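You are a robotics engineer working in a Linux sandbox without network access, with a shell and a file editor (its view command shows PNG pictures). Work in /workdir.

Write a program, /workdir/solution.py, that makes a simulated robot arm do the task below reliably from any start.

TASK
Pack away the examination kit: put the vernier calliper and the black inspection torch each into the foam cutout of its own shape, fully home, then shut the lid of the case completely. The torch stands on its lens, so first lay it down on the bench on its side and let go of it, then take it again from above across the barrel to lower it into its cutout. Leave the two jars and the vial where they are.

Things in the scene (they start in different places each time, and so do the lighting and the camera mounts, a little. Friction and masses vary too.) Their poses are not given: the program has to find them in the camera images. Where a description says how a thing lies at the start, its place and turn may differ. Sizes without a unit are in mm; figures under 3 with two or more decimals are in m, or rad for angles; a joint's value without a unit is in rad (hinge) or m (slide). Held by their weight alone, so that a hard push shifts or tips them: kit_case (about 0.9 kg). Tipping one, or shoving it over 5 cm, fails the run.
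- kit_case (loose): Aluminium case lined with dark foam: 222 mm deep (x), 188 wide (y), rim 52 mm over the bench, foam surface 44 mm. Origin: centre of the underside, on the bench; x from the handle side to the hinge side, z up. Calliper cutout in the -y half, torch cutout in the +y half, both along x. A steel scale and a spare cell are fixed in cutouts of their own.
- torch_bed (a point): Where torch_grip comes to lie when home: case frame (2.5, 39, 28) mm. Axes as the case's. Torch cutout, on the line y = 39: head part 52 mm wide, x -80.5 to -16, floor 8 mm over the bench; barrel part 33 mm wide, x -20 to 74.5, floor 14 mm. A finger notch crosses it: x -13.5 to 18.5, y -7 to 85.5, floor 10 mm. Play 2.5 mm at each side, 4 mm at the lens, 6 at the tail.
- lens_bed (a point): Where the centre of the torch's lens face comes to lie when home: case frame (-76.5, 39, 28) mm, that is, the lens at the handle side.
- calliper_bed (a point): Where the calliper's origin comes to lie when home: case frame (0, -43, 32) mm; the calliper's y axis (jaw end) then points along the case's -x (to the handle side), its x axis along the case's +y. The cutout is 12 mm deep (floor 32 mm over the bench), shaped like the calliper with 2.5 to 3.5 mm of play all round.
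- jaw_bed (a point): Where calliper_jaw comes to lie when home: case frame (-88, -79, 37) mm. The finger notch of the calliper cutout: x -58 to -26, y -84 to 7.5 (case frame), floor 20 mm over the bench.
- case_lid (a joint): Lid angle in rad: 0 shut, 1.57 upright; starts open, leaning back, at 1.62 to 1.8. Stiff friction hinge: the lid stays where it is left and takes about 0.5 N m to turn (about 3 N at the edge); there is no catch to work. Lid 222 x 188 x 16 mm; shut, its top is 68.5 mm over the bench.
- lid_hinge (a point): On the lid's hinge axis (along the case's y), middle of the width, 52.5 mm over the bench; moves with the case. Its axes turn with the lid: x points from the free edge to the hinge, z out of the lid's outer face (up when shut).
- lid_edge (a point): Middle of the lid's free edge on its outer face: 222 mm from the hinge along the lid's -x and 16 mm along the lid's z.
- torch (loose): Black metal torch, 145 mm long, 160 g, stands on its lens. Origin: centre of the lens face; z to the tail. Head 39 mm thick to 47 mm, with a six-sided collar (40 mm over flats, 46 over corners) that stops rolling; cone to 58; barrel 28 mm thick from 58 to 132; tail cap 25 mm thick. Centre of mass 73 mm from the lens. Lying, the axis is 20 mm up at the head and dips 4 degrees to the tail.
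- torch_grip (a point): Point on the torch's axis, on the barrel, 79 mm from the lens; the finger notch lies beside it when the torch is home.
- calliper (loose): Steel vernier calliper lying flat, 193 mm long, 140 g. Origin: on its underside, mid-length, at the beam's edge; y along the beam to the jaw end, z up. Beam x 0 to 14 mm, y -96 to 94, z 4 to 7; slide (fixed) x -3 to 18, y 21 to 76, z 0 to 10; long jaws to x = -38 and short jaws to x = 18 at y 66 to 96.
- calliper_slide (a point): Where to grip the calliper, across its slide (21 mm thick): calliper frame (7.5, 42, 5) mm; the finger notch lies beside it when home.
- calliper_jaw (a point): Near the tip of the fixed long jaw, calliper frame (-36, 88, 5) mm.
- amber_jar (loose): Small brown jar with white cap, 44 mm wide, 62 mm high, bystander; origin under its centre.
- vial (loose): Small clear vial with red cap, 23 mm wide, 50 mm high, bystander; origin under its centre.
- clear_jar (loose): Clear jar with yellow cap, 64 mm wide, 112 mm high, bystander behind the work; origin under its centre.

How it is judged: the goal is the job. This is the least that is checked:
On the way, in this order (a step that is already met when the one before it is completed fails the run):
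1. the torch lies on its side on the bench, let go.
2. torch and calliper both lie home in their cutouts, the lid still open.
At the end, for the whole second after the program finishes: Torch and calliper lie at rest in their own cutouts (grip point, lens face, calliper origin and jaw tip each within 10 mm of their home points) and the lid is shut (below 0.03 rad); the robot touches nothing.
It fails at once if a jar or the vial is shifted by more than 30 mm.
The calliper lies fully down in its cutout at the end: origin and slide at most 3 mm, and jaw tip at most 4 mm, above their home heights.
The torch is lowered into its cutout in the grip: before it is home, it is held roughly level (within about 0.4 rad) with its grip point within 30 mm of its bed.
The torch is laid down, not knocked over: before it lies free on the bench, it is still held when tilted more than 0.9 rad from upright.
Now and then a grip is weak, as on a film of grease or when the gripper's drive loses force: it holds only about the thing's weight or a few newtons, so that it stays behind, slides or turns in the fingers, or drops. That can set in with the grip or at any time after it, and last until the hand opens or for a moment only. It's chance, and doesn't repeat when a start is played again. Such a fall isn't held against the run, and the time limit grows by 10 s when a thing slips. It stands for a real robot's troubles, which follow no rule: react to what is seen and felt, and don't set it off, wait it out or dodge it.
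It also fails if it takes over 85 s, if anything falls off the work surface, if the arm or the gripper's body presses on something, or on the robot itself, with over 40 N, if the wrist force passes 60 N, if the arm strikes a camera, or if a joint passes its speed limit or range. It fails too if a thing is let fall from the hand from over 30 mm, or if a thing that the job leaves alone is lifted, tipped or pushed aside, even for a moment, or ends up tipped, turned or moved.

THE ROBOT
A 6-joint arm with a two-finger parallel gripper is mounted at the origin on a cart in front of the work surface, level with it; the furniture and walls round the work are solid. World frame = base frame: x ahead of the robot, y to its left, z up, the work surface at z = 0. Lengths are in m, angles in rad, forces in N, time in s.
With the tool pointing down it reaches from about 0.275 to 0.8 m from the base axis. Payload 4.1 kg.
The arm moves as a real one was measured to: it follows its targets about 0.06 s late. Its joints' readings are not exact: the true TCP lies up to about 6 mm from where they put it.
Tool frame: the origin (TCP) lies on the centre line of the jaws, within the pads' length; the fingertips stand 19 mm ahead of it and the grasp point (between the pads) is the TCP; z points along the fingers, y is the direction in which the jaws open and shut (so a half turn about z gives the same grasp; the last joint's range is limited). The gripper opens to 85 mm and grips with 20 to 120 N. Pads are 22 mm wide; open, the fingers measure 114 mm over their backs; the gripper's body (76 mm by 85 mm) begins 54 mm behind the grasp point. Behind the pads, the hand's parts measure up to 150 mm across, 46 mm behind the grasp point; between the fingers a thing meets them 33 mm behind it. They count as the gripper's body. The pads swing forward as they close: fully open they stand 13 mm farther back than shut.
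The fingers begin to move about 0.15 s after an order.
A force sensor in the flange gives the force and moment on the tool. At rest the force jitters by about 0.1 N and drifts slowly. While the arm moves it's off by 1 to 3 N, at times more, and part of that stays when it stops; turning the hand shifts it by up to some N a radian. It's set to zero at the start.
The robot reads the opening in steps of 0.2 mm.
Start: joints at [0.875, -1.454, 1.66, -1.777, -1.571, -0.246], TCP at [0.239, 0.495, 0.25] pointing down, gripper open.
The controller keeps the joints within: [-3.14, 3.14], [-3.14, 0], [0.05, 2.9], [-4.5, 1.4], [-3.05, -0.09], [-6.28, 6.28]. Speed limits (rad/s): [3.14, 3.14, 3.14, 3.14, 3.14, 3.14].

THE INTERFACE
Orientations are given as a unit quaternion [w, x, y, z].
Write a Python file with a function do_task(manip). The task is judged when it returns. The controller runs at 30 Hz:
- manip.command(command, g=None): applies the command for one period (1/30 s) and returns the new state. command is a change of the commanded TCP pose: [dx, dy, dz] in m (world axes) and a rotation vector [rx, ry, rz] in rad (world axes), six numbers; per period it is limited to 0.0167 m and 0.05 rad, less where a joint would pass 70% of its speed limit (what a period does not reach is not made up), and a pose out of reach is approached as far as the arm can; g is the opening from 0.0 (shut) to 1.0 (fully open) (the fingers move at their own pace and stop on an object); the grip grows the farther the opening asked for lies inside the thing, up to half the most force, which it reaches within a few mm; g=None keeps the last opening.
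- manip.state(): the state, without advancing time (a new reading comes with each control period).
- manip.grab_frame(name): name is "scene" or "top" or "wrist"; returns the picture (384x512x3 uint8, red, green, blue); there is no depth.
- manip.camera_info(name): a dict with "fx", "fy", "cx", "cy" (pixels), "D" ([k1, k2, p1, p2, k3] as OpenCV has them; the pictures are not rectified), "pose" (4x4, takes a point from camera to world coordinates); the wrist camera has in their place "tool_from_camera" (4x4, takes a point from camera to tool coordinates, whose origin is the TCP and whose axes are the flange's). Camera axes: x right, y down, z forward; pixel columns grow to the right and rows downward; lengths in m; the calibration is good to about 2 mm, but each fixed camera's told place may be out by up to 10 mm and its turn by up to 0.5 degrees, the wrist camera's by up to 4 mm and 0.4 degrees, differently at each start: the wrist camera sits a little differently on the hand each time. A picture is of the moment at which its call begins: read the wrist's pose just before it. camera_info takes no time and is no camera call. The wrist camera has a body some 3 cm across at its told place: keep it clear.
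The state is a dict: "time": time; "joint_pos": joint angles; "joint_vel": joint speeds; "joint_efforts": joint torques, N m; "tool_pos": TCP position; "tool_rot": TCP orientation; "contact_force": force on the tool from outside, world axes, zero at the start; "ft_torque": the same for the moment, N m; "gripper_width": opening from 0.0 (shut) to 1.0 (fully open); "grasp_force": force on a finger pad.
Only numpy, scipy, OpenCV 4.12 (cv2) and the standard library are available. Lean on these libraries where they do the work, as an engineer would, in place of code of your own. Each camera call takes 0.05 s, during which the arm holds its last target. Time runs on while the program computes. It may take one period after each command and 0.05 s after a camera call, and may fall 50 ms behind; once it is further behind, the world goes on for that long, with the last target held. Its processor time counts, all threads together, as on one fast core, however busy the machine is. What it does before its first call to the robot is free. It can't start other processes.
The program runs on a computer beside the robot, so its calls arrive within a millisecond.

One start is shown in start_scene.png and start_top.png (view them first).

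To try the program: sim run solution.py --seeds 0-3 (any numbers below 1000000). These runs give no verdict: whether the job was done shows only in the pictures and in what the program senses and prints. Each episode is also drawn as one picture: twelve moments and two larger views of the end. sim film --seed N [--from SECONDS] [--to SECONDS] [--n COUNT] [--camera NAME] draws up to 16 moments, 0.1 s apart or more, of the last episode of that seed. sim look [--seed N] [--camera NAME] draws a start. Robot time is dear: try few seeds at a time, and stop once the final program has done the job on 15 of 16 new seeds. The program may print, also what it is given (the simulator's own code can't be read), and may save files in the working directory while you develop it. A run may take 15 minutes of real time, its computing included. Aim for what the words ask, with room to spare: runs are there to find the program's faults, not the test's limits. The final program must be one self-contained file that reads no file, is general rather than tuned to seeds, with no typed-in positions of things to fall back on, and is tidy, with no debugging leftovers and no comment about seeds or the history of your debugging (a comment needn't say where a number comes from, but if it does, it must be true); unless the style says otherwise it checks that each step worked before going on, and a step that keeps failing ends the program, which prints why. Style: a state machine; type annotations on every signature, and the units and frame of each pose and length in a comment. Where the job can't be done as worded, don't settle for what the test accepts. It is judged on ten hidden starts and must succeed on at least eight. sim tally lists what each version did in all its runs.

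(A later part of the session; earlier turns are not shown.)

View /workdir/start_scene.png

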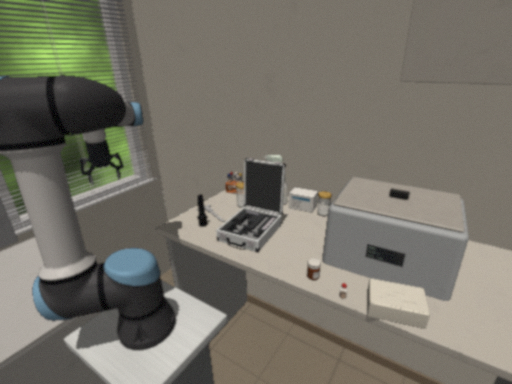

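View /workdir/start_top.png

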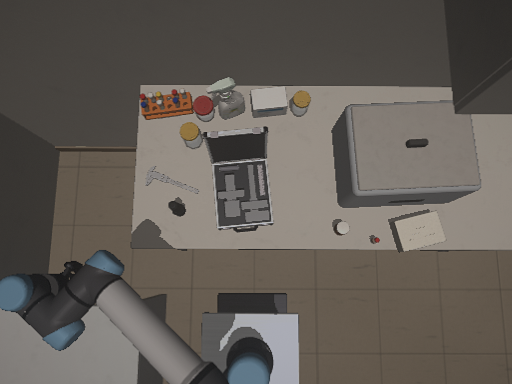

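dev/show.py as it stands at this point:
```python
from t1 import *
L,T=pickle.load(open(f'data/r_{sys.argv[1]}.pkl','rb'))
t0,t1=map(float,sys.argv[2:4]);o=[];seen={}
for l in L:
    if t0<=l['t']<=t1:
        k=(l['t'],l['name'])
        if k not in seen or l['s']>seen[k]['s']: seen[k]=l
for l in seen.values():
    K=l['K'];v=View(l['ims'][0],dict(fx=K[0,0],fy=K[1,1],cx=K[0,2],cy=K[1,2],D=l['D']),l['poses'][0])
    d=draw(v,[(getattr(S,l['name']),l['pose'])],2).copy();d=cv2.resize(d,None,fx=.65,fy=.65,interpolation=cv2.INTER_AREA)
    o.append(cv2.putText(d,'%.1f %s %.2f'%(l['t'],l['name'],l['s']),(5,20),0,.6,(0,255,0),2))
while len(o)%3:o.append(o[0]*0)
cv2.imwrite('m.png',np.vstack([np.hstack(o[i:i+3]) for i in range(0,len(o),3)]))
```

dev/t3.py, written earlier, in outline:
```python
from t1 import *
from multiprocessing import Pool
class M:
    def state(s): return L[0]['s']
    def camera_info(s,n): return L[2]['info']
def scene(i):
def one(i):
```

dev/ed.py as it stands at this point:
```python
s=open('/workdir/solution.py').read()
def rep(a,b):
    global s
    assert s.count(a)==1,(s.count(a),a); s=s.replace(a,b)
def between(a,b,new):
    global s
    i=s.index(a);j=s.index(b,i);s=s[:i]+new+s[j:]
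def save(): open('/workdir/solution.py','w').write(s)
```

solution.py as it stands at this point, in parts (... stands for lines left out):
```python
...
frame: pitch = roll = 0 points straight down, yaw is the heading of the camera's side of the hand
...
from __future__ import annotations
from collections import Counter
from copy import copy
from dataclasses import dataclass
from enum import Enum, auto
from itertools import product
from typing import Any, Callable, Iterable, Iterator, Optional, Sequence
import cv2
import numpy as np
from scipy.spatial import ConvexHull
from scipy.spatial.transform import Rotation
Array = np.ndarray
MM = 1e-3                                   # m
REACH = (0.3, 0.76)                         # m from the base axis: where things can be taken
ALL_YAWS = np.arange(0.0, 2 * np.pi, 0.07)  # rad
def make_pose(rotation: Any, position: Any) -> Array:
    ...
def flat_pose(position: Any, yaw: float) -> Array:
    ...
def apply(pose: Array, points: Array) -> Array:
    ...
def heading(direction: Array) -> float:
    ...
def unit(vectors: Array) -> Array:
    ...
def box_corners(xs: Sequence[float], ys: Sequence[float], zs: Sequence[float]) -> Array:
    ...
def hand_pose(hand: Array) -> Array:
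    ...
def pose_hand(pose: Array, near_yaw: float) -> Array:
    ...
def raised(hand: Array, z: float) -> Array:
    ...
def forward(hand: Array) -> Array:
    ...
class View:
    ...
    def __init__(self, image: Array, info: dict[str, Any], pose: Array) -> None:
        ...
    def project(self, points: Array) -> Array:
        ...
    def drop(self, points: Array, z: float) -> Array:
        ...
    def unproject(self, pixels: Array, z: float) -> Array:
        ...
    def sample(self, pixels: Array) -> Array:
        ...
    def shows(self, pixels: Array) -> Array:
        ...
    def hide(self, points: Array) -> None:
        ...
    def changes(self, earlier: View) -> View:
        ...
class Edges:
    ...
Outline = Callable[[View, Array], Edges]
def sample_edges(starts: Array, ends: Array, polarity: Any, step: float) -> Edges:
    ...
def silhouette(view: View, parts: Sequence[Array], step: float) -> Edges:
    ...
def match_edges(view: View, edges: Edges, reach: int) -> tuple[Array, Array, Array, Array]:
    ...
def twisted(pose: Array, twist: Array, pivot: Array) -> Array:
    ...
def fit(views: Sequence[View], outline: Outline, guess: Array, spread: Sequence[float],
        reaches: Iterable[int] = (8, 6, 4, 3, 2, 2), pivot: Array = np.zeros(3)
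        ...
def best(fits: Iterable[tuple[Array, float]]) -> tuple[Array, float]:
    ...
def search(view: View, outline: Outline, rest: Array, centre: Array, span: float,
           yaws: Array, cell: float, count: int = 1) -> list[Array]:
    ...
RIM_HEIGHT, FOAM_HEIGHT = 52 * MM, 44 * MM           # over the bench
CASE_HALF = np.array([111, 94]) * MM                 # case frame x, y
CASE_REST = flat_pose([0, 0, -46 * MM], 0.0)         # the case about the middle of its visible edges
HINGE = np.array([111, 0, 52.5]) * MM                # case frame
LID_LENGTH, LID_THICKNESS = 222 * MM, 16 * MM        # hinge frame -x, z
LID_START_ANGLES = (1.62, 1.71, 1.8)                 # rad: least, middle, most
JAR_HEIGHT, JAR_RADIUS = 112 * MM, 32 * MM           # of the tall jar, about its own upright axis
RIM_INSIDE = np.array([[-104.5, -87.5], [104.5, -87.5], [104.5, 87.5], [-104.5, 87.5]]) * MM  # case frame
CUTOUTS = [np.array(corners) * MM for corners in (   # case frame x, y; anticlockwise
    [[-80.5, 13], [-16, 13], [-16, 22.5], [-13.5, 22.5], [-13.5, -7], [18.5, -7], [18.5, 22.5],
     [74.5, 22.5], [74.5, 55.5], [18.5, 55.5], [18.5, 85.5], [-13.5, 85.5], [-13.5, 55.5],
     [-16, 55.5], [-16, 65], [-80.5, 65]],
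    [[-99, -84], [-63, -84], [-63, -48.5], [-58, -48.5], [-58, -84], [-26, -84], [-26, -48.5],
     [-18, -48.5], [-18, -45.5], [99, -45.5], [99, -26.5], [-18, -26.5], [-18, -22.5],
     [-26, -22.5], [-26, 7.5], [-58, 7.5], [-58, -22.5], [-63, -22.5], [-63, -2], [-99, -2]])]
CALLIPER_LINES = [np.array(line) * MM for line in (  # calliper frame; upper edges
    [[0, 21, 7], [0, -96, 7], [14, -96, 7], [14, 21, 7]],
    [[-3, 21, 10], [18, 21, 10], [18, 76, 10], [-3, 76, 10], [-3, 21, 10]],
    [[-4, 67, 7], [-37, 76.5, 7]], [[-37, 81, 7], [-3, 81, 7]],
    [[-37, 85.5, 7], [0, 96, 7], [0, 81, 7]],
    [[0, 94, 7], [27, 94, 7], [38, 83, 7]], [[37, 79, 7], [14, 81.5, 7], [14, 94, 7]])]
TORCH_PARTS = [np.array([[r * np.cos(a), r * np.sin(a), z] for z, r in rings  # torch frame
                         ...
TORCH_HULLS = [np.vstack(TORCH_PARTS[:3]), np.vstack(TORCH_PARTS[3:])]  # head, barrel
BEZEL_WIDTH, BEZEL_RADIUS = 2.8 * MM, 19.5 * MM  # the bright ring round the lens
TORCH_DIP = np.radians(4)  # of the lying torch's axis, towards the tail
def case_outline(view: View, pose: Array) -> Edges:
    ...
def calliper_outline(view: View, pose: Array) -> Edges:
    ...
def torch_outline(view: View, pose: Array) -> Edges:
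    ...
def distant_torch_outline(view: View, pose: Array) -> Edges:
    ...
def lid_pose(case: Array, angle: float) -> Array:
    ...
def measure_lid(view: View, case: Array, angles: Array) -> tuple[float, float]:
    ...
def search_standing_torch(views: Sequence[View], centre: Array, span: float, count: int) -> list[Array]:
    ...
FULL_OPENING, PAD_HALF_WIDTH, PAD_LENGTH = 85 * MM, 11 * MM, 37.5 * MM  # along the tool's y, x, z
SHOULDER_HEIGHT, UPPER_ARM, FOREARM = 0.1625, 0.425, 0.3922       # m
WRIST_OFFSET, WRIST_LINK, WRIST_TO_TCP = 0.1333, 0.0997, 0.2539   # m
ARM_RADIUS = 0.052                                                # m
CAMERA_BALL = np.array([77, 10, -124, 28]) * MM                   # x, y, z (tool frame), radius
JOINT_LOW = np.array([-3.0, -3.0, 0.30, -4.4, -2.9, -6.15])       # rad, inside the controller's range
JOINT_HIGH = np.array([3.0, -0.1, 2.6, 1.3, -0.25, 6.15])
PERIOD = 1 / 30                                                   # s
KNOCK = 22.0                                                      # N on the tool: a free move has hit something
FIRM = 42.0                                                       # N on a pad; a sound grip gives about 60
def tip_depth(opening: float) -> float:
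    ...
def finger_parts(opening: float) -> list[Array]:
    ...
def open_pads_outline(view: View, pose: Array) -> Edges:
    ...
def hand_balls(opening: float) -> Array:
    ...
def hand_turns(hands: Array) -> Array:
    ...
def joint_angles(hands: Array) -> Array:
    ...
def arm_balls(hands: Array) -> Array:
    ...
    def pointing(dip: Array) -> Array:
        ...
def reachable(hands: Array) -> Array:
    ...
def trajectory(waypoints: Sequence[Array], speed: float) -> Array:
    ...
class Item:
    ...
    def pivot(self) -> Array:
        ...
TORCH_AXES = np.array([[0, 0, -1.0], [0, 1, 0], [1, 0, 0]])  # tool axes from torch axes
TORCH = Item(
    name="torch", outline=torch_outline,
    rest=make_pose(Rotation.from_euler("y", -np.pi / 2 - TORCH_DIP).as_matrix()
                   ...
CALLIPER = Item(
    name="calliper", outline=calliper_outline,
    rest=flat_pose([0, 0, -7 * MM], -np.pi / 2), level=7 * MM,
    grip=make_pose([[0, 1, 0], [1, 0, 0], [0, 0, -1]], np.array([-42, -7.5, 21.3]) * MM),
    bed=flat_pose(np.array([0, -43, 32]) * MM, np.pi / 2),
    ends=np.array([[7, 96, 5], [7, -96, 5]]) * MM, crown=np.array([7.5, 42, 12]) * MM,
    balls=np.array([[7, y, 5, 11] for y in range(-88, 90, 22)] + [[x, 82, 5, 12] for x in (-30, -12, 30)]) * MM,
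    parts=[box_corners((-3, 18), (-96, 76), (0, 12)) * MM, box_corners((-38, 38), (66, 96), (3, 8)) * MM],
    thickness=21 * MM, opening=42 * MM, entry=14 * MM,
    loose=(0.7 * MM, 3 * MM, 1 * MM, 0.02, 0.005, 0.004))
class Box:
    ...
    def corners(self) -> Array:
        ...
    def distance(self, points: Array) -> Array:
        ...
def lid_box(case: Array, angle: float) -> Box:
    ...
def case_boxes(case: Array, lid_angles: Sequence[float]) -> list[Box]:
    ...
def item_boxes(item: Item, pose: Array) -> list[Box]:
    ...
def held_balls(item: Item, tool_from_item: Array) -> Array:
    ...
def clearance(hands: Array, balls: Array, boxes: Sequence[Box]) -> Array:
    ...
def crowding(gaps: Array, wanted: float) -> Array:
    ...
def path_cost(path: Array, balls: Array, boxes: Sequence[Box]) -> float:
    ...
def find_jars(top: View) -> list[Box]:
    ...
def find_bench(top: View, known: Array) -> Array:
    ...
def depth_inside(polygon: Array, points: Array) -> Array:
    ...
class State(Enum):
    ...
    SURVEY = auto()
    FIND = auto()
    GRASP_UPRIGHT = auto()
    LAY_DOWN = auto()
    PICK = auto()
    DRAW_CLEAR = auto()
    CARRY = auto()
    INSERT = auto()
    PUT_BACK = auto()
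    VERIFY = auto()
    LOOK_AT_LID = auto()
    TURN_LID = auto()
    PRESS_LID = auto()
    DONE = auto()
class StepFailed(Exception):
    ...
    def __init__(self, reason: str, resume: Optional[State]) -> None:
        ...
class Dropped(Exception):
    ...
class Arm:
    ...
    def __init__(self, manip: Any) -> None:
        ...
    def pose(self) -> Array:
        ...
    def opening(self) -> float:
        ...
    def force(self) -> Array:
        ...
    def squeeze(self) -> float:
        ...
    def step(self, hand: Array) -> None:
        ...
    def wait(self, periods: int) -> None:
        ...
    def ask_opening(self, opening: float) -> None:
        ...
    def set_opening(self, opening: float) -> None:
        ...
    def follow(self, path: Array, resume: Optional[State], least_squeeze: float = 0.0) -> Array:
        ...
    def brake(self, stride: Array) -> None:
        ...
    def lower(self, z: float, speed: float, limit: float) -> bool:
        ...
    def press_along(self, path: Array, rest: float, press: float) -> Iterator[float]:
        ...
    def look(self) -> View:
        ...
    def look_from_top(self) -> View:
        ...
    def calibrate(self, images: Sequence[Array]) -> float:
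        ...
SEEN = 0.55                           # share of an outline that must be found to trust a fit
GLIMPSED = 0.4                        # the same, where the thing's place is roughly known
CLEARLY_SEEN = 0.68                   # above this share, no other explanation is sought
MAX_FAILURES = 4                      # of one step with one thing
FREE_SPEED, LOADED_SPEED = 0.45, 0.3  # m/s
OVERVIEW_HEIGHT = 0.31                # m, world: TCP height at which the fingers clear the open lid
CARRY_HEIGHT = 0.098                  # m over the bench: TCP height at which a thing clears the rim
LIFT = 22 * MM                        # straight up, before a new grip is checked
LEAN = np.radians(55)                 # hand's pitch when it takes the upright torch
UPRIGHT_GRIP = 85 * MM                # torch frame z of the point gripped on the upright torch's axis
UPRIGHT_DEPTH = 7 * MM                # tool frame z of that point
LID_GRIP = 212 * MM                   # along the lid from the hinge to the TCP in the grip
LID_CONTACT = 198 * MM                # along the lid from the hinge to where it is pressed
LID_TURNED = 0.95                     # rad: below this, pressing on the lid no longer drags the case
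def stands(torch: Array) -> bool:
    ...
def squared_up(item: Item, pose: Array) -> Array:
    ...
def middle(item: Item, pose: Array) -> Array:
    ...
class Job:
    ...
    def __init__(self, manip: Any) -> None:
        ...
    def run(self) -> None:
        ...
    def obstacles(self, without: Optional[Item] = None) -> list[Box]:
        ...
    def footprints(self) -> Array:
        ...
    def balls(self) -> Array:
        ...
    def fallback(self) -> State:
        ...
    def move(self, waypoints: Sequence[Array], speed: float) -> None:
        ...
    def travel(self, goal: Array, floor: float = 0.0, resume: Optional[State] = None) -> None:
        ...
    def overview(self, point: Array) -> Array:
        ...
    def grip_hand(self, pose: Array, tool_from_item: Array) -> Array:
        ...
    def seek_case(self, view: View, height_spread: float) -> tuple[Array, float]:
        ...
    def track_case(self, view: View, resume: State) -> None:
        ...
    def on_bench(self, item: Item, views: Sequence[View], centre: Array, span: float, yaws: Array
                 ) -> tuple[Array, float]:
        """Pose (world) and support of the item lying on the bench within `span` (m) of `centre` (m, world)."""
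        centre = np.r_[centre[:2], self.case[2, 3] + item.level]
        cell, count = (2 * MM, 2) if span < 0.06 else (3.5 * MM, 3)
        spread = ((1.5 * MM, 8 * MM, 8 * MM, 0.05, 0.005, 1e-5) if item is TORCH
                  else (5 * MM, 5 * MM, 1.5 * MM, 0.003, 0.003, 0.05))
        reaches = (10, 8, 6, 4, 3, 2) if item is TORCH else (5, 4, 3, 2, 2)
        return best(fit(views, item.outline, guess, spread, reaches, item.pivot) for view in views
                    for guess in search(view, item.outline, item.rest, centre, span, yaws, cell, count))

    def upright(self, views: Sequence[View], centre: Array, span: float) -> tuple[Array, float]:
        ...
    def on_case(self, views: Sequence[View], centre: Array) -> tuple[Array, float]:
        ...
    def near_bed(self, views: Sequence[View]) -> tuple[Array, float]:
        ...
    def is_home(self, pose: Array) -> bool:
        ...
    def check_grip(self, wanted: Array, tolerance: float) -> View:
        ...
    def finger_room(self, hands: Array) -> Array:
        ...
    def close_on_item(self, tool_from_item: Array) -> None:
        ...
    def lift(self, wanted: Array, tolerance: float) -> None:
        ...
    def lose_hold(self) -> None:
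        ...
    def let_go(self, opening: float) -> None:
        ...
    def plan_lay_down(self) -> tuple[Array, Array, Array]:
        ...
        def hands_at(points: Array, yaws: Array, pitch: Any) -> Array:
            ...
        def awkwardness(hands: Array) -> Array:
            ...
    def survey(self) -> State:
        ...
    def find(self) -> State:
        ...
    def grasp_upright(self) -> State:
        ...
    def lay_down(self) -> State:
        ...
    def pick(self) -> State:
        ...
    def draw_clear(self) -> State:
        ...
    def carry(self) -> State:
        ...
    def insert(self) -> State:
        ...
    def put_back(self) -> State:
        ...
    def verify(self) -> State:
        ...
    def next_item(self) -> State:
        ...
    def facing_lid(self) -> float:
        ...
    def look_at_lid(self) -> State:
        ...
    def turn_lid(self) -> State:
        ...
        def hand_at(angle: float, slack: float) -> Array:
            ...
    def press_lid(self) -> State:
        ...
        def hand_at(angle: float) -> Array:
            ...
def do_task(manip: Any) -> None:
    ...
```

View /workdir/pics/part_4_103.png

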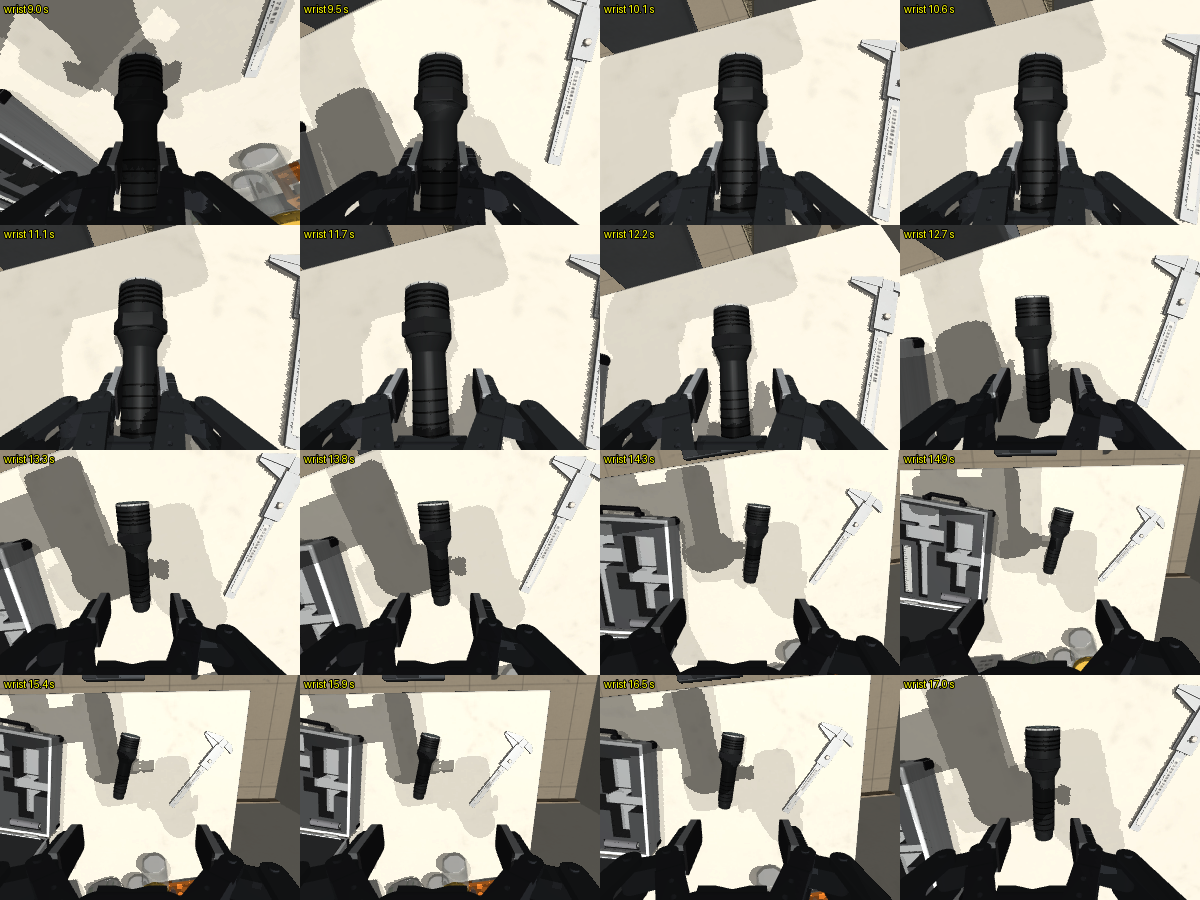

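```bash
cd /workdir && cat solution.py dev/tail.py > dev/dbg.py && cat >> dev/dbg.py <<'E'
Job.carry=lambda self: State.DONE
E
sim run dev/dbg.py --seeds 103 | cut -c1-140 | tee o.txt; python3 dev/show.py $(awk '/tag/{print $2}' o.txt) 12 20
```

View /workdir/m.png

```text
seed 103: ran (16.71 s, 0.72 s of it while the program computed)
  peaks (forces smoothed over 0.04 s; joint_speed as a share of its limit): {'wrist_N': 3.83, 'joint_speed': 0.57}
  printed:
    tag 7737
    [0.0] survey
       fit case_out s=0.91 p=[537.6 -79.9  -0. ] d=[-0.4  0.  -0. ] [-0.    -0.     0.007]
       fit distant_ s=0.99 p=[554.  165.3  -0. ] d=[ 0.   3.3 -0. ] [ 0. -0. -0.]
       fit open_pad s=0.98 p=[-1.6  1.9  0.5] d=[-1.6  1.9  0.5] [-0.    -0.     0.003]
       fit case_out s=0.76 p=[536.6 -94.5   1.1] d=[-0.9 -0.7  1.1] [ 0.    -0.    -0.004]
       fit torch_ou s=0.73 p=[551.9 152.6   0.9] d=[-2.1 -2.7 -0.2] [-0. -0. -0.]
       fit torch_ou s=0.72 p=[551.8 152.7   0.9] d=[ -2.2 -12.6  -0.1] [ 0. -0. -0.]
       fit calliper s=0.80 p=[526.1 306.1   2.2] d=[-2.  -0.9  1.2] [-0.     0.     0.003]
       fit calliper s=0.80 p=[526.1 305.9   2.4] d=[0.8 1.1 1.4] [-0.     0.     0.004]
    [4.0] grasp_upright
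       fit torch_ou s=0.71 p=[552.3 152.4   0.4] d=[-5.6 11.8 -0.7] [-0.  0. -0.]
       fit torch_ou s=0.70 p=[550.9 154.    0.8] d=[-1.1  1.5 -0.3] [-0.  0. -0.]
       fit torch_ou s=0.65 p=[552.  151.8  22.9] d=[ 0.3 -0.6  0.1] [-0.002 -0.003 -0.   ]
       fit torch_ou s=0.20 p=[551.7 152.5   1.1] d=[-0.2 -0.1  0.2] [-0.     0.002 -0.   ]
    [8.2] lay_down
       lower to 35.4: False at 35.4
       lower to 22.4: True at 31.1
    [12.2] pick
       fit torch_ou s=0.87 p=[443.7 164.2  23.2] d=[-0.2 -0.3  0.4] [ 0.002  0.    -0.   ]
       fit torch_ou s=0.46 p=[462.  159.9  23.2] d=[-0.   1.  -1.6] [0.003 0.    0.   ]
       lower to 25.2: False at 25.2
       fit torch_ou s=0.74 p=[443.5 164.2  45.9] d=[-0.7  0.  -0.2] [0.    0.007 0.   ]
       fit torch_ou s=0.30 p=[442.8 164.5  23. ] d=[ 0.2  0.1 -1. ] [ 0.    -0.003  0.   ]
    Kit packed and lid shut after 15.4 s
seed 103 drawn, picture: /workdir/pics/film_32_103.png
1 run
```

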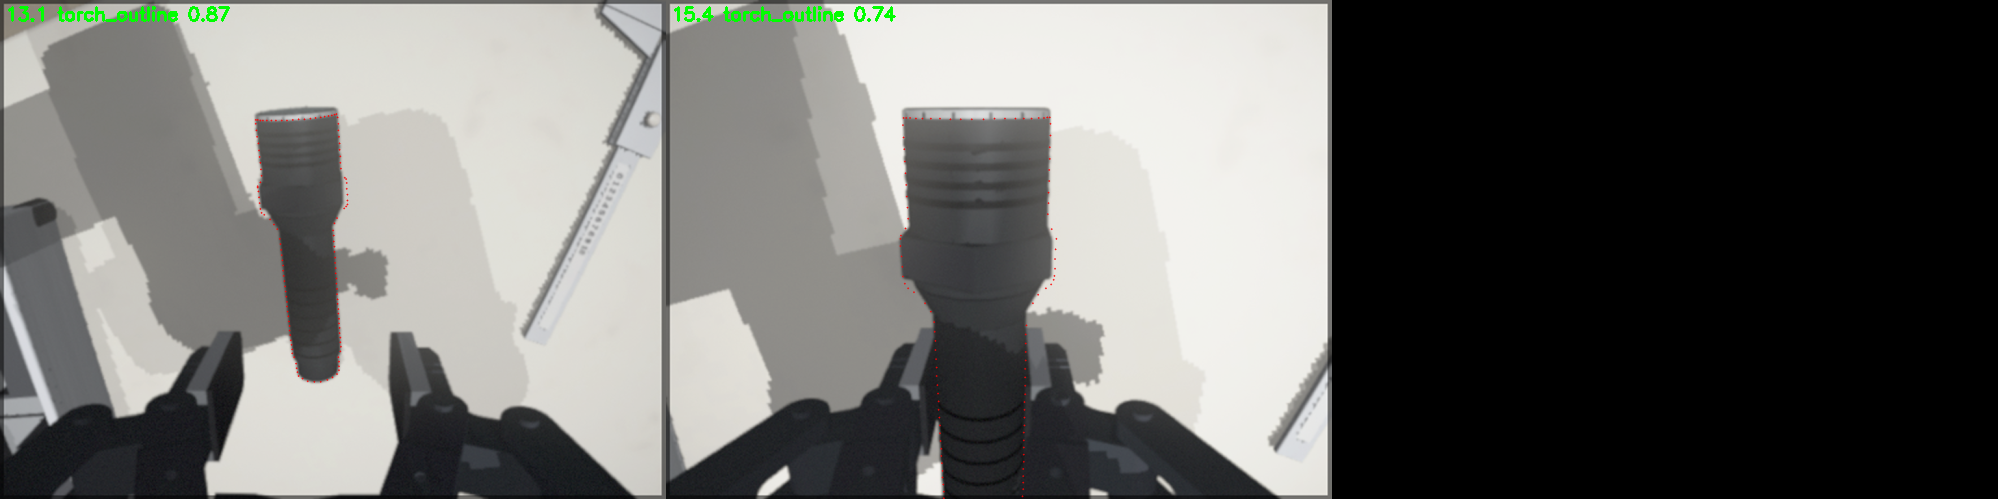

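```bash
cd /workdir && cat > dev/a14.py <<'E'
from t3 import *
import os
cv2.setNumThreads(1)
def run(f):
    try: L,T=pickle.load(open(f,'rb'))
    except: return ''
    out=[];seen=set()
    for l in L:
        if l['name'] not in('torch_outline','calliper_outline') or l['s']<.65 or len(l['ims'])>1 or l['t'] in seen: continue
        item=TORCH if l['name'][0]=='t' else CALLIPER
        if abs(l['spread'][1]-(.008 if item is TORCH else .005))>1e-6 or stands(l['pose']) and item is TORCH: continue
        seen.add(l['t'])
        K=l['K'];v=View(l['ims'][0],dict(fx=K[0,0],fy=K[1,1],cx=K[0,2],cy=K[1,2],D=l['D']),l['poses'][0]);v.free=l['free'][0]
        J=Job(M());J.case[2,3]=.001;p=l['pose'];yaw=heading((p@np.linalg.inv(item.rest))[:3,0]);R=[]
        for k in range(25):
            q,s=J.on_bench(item,[v],middle(item,p)+np.random.randn(3)*.006,.04,yaw+np.random.randn()*.06+np.arange(-.3,.31,.04))
            R.append([s,*(np.linalg.inv(p)@q)[:3,3]*1e3])
        R=np.array(R);out.append('%s %.1f %s s %.2f..%.2f maxerr %s'%(f,l['t'],item.name,R[:,0].min(),R[:,0].max(),abs(R[:,1:]).max(0).round(1)))
    return '\n'.join(out)
with Pool(4) as p: print('\n'.join(p.map(run,sorted(glob.glob('data/r_*.pkl'),key=os.path.getmtime))))
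E
OMP_NUM_THREADS=1 python3 dev/a14.py
```

```text
data/r_23602.pkl 3.4 calliper s 0.77..0.85 maxerr [ 1.2 24.5  1.1]
data/r_23602.pkl 11.5 torch s 0.85..0.85 maxerr [1.  0.  0.6]
data/r_23602.pkl 21.1 calliper s 0.77..0.81 maxerr [1.  0.5 0.6]
data/r_3515.pkl 3.4 calliper s 0.85..0.86 maxerr [0.1 0.3 1.3]
data/r_3515.pkl 12.1 torch s 0.89..0.89 maxerr [0.8 0.1 0.4]
data/r_3515.pkl 21.7 calliper s 0.89..0.89 maxerr [0.  0.1 0.5]
data/r_20906.pkl 13.6 torch s 0.86..0.86 maxerr [0.5 0.1 0.1]
data/r_20906.pkl 23.4 calliper s 0.76..0.82 maxerr [0.8 1.2 1.2]
data/r_6627.pkl 13.6 torch s 0.80..0.80 maxerr [0.3 0.  0. ]
data/r_6627.pkl 26.7 calliper s 0.78..0.86 maxerr [0.5 1.1 0.6]
data/r_17645.pkl 13.1 torch s 0.84..0.84 maxerr [0.7 0.  0.1]
data/r_17645.pkl 22.5 calliper s 0.76..0.82 maxerr [0.9 0.3 1.3]
data/r_84151.pkl 14.0 torch s 0.75..0.76 maxerr [0.7 0.1 0. ]
data/r_84151.pkl 25.7 calliper s 0.75..0.78 maxerr [1.  0.3 1. ]
data/r_325.pkl 13.0 torch s 0.82..0.83 maxerr [0.6 0.  0.1]
data/r_325.pkl 21.7 calliper s 0.66..0.72 maxerr [0.9 0.3 1.6]
data/r_325.pkl 28.9 calliper s 0.67..0.71 maxerr [1.1 0.3 1.6]
data/r_1760.pkl 13.6 torch s 0.89..0.89 maxerr [0.7 0.  0.1]
data/r_1760.pkl 20.4 torch s 0.86..0.87 maxerr [0.7 0.1 0.1]
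data/r_1760.pkl 30.2 calliper s 0.76..0.84 maxerr [0.7 0.8 1. ]
data/r_99278.pkl 13.2 torch s 0.84..0.85 maxerr [0.1 0.  0. ]
data/r_99278.pkl 24.2 calliper s 0.76..0.87 maxerr [0.8 0.9 0.2]
data/r_16712.pkl 13.3 torch s 0.83..0.84 maxerr [0.2 0.  0. ]
data/r_16712.pkl 34.4 calliper s 0.75..0.87 maxerr [1.5 1.  0.4]
data/r_12161.pkl 13.1 torch s 0.87..0.87 maxerr [0.3 0.  0. ]
data/r_12161.pkl 34.2 calliper s 0.84..0.87 maxerr [0.7 0.  0.5]
data/r_12161.pkl 41.9 calliper s 0.70..0.72 maxerr [1.  0.4 0.2]
data/r_12161.pkl 61.1 calliper s 0.70..0.75 maxerr [0.7 0.7 0.3]
data/r_11105.pkl 13.9 torch s 0.89..0.90 maxerr [0.3 0.  0. ]
data/r_11105.pkl 24.7 calliper s 0.76..0.83 maxerr [0.9 0.3 0.2]
data/r_37437.pkl 20.9 torch s 0.76..0.87 maxerr [0.1 0.  3.5]
data/r_37437.pkl 30.1 calliper s 0.70..0.80 maxerr [1.  0.6 0.4]
data/r_7737.pkl 13.1 torch s 0.67..0.87 maxerr [0.2 0.1 4.2]
```

```bash
cd /workdir && cat > dev/a15.py <<'E'
from t3 import *
cv2.setNumThreads(1)
L,T=pickle.load(open('data/r_7737.pkl','rb'))
l=[l for l in L if 13<l['t']<13.3 and l['s']>.8][0];item=TORCH
def run(k):
    np.random.seed(k)
    K=l['K'];im=np.clip(l['ims'][0]+np.random.randn(384,512,3)*1.5,0,255).astype('u1');v=View(im,dict(fx=K[0,0],fy=K[1,1],cx=K[0,2],cy=K[1,2],D=l['D']),l['poses'][0]);v.free=l['free'][0]
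    J=Job(M());J.case[2,3]=.001;p=l['pose'];yaw=heading((p@np.linalg.inv(item.rest))[:3,0])
    q,s=J.on_bench(item,[v],middle(item,p)+np.random.randn(3)*.008,.04,yaw+np.random.randn()*.08+np.arange(-.3,.31,.04))
    return [s,*(np.linalg.inv(p)@q)[:3,3]*1e3]
with Pool(4) as p: R=np.array(p.map(run,range(300)))
print(R[np.argsort(R[:,0])][:60:3].round(2),(R[:,0]<.8).mean())
E
OMP_NUM_THREADS=1 python3 dev/a15.py
```

```text
[[ 0.66  0.06 -0.04 -4.11]
 [ 0.66  0.14 -0.05 -4.15]
 [ 0.66  0.09 -0.06 -4.15]
 [ 0.67 -0.06 -0.04 -3.97]
 [ 0.67  0.07 -0.05 -4.05]
 [ 0.67  0.13 -0.06 -4.19]
 [ 0.67  0.11 -0.04 -4.18]
 [ 0.67  0.07 -0.06 -4.24]
 [ 0.67  0.13 -0.05 -4.22]
 [ 0.67  0.07 -0.07 -4.08]
 [ 0.67  0.1  -0.06 -4.22]
 [ 0.68  0.04 -0.06 -4.05]
 [ 0.68  0.01 -0.04 -4.04]
 [ 0.68 -0.08 -0.01 -3.7 ]
 [ 0.87  0.03 -0.02  0.01]
 [ 0.87  0.02  0.   -0.  ]
 [ 0.87  0.02  0.    0.  ]
 [ 0.87  0.02  0.01  0.  ]
 [ 0.87  0.04 -0.02  0.01]
 [ 0.87  0.01  0.02 -0.  ]] 0.13666666666666666
```

```bash
cd /workdir && cat > dev/e.py <<'E'
from ed import *
rep('''        return best(fit(views, item.outline, guess, spread, reaches, item.pivot) for view in views
                    for guess in search(view, item.outline, item.rest, centre, span, yaws, cell, count))
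''','''        results = [fit(views, item.outline, guess, spread, reaches, item.pivot) for view in views
                   for guess in search(view, item.outline, item.rest, centre, span, yaws, cell, count)]
        if item is TORCH:  # the bezel's front edge is easily taken for its back edge
            tailward = best(results)[0] @ flat_pose([0, 0, 4 * MM], 0.0)
            results.append(fit(views, item.outline, tailward, spread, (3, 3, 2, 2), item.pivot))
        return best(results)
''')
save()
E
python3 dev/e.py; OMP_NUM_THREADS=1 python3 dev/a15.py | tail -22 | sed -n '1,2p;$p'; OMP_NUM_THREADS=1 python3 dev/a14.py | grep torch
```

```text
[[ 0.87 -0.04 -0.01 -0.01]
 [ 0.87  0.02 -0.   -0.  ]
 [ 0.87 -0.07  0.01 -0.02]] 0.0
data/r_23602.pkl 11.5 torch s 0.85..0.85 maxerr [1.  0.  0.6]
data/r_3515.pkl 12.1 torch s 0.89..0.89 maxerr [0.8 0.1 0.4]
data/r_20906.pkl 13.6 torch s 0.86..0.86 maxerr [0.6 0.1 0.1]
data/r_6627.pkl 13.6 torch s 0.80..0.81 maxerr [0.3 0.  0. ]
data/r_17645.pkl 13.1 torch s 0.84..0.84 maxerr [0.7 0.  0.1]
data/r_84151.pkl 14.0 torch s 0.80..0.81 maxerr [1.5 0.  5.2]
data/r_325.pkl 13.0 torch s 0.82..0.83 maxerr [0.6 0.1 0.1]
data/r_1760.pkl 13.6 torch s 0.89..0.89 maxerr [0.7 0.  0.1]
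data/r_1760.pkl 20.4 torch s 0.86..0.87 maxerr [0.7 0.1 0.1]
data/r_99278.pkl 13.2 torch s 0.84..0.85 maxerr [0.1 0.  0. ]
data/r_16712.pkl 13.3 torch s 0.83..0.83 maxerr [0.2 0.  0. ]
data/r_12161.pkl 13.1 torch s 0.87..0.88 maxerr [0.3 0.  0. ]
data/r_11105.pkl 13.9 torch s 0.89..0.90 maxerr [0.3 0.  0. ]
data/r_37437.pkl 20.9 torch s 0.86..0.87 maxerr [0.1 0.  3.5]
data/r_7737.pkl 13.1 torch s 0.87..0.87 maxerr [0.1 0.  0. ]
```

```bash
cd /workdir && cat > dev/a16.py <<'E'
from t3 import *
o=[]
for tag,t in((84151,14.0),(37437,20.9)):
    L,T=pickle.load(open(f'data/r_{tag}.pkl','rb'))
    l=max([l for l in L if abs(l['t']-t)<.08],key=lambda l:l['s']);item=TORCH
    K=l['K'];v=View(l['ims'][0],dict(fx=K[0,0],fy=K[1,1],cx=K[0,2],cy=K[1,2],D=l['D']),l['poses'][0]);v.free=l['free'][0]
    J=Job(M());J.case[2,3]=.001;p=l['pose'];yaw=heading((p@np.linalg.inv(item.rest))[:3,0])
    q,s=J.on_bench(item,[v],middle(item,p),.04,yaw+np.arange(-.3,.31,.04))
    for x in(p,q):o.append(draw(v,[(torch_outline,x)],3)[150:950,550:1000])
cv2.imwrite('m.png',np.hstack(o))
E
python3 dev/a16.py
```

View /workdir/m.png

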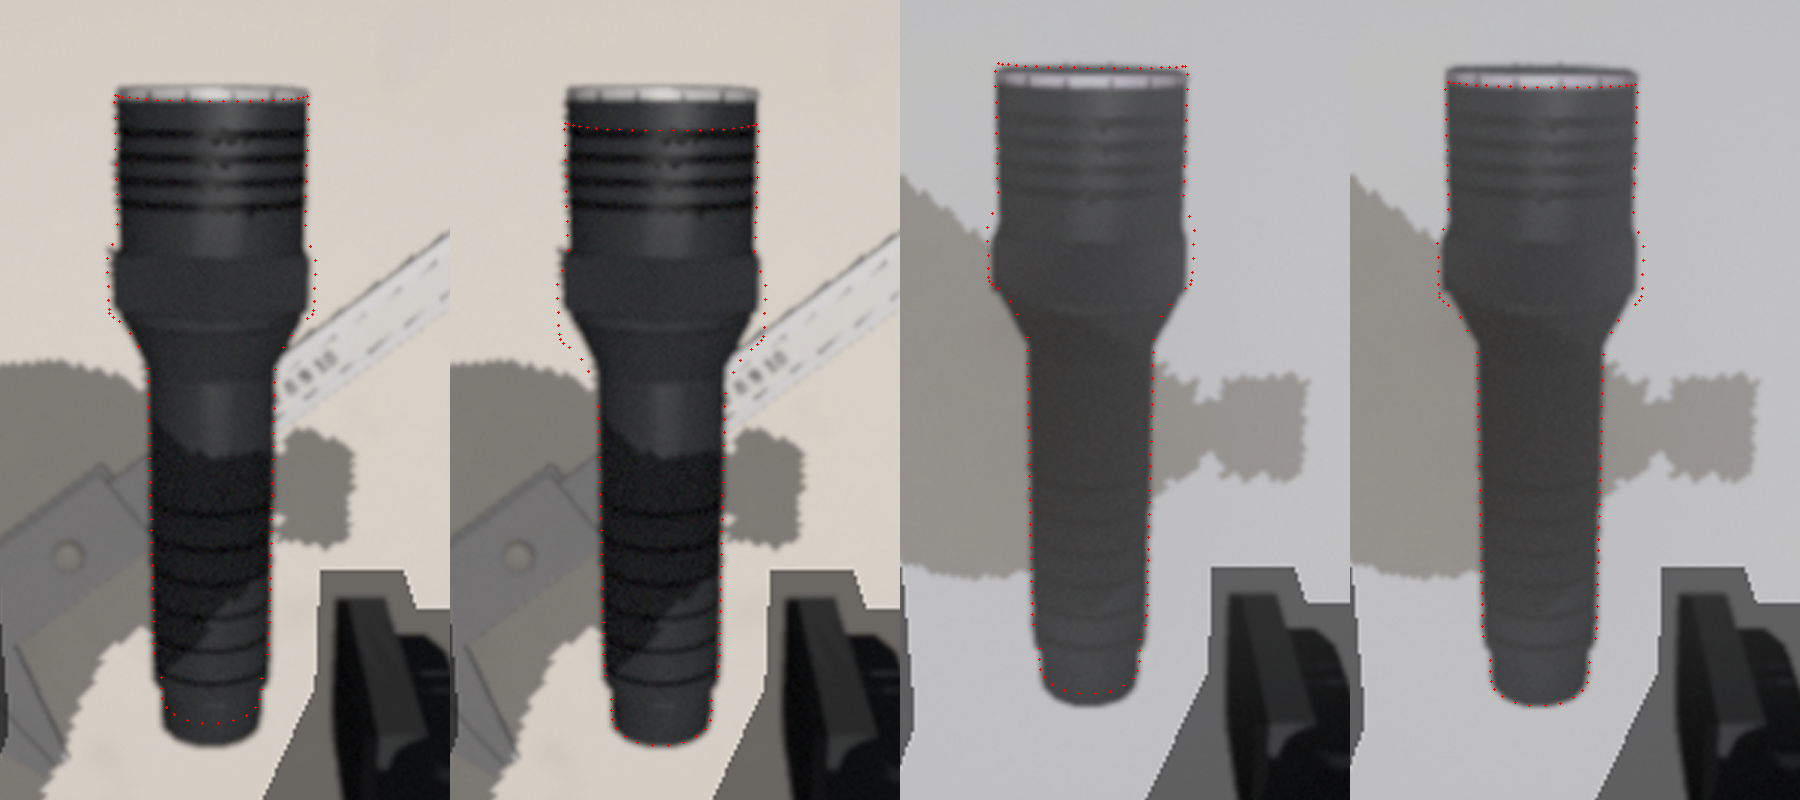

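```bash
cd /workdir && cat > dev/a17.py <<'E'
from t3 import *
import os
for f in sorted(glob.glob('data/r_*.pkl'),key=os.path.getmtime):
    try: L,T=pickle.load(open(f,'rb'))
    except: continue
    cal=max([l for l in L if l['name']=='calliper_outline' and l['t']<5],key=lambda l:l['s'])
    ly=[l for l in L if l['name']=='torch_outline' and 11<l['t']<21 and not stands(l['pose']) and l['s']>.7 and l['pose'][2,3]<.03]
    c2=[l for l in L if l['name']=='calliper_outline' and l['t']>15 and l['s']>.6]
    if not ly: continue
    p=ly[0]['pose'];b=apply(p,TORCH.balls[:,:3])
    print(f,cal['pose'][:2,3].round(3),round(cal['s'],2),c2[0]['pose'][:2,3].round(3) if c2 else '','torch',p[:2,3].round(3),'gap %.0f'%(1e3*min((x.distance(b)-TORCH.balls[:,3]).min() for x in item_boxes(CALLIPER,cal['pose']))))
E
python3 dev/a17.py; python3 dev/show.py 84151 0 27
```

View /workdir/m.png

```text
data/r_23602.pkl [0.441 0.243] 0.8 [0.441 0.243] torch [0.497 0.307] gap 50
data/r_3515.pkl [0.425 0.237] 0.86 [0.427 0.239] torch [0.509 0.047] gap 65
data/r_20906.pkl [0.654 0.27 ] 0.82 [0.653 0.27 ] torch [0.428 0.207] gap 96
data/r_6627.pkl [0.512 0.301] 0.77 [0.513 0.303] torch [0.662 0.34 ] gap 9
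data/r_17645.pkl [0.523 0.288] 0.79 [0.524 0.289] torch [0.431 0.169] gap 50
data/r_84151.pkl [0.494 0.287] 0.78 [0.492 0.29 ] torch [0.557 0.35 ] gap -12
data/r_325.pkl [0.532 0.269] 0.75 [0.529 0.27 ] torch [0.404 0.249] gap 30
data/r_1760.pkl [0.645 0.222] 0.79 [0.645 0.223] torch [0.435 0.105] gap 30
data/r_99278.pkl [0.447 0.178] 0.81 [0.446 0.178] torch [0.457 0.33 ] gap 91
data/r_16712.pkl [0.523 0.332] 0.67 [0.527 0.331] torch [0.461 0.238] gap 69
data/r_12161.pkl [0.582 0.289] 0.87 [0.585 0.29 ] torch [0.478 0.339] gap 31
data/r_11105.pkl [0.526 0.353] 0.78 [0.529 0.353] torch [0.528 0.176] gap 131
data/r_37437.pkl [0.422 0.222] 0.78 [0.42  0.225] torch [0.449 0.334] gap 55
data/r_7737.pkl [0.526 0.306] 0.8  torch [0.444 0.164] gap 103
```

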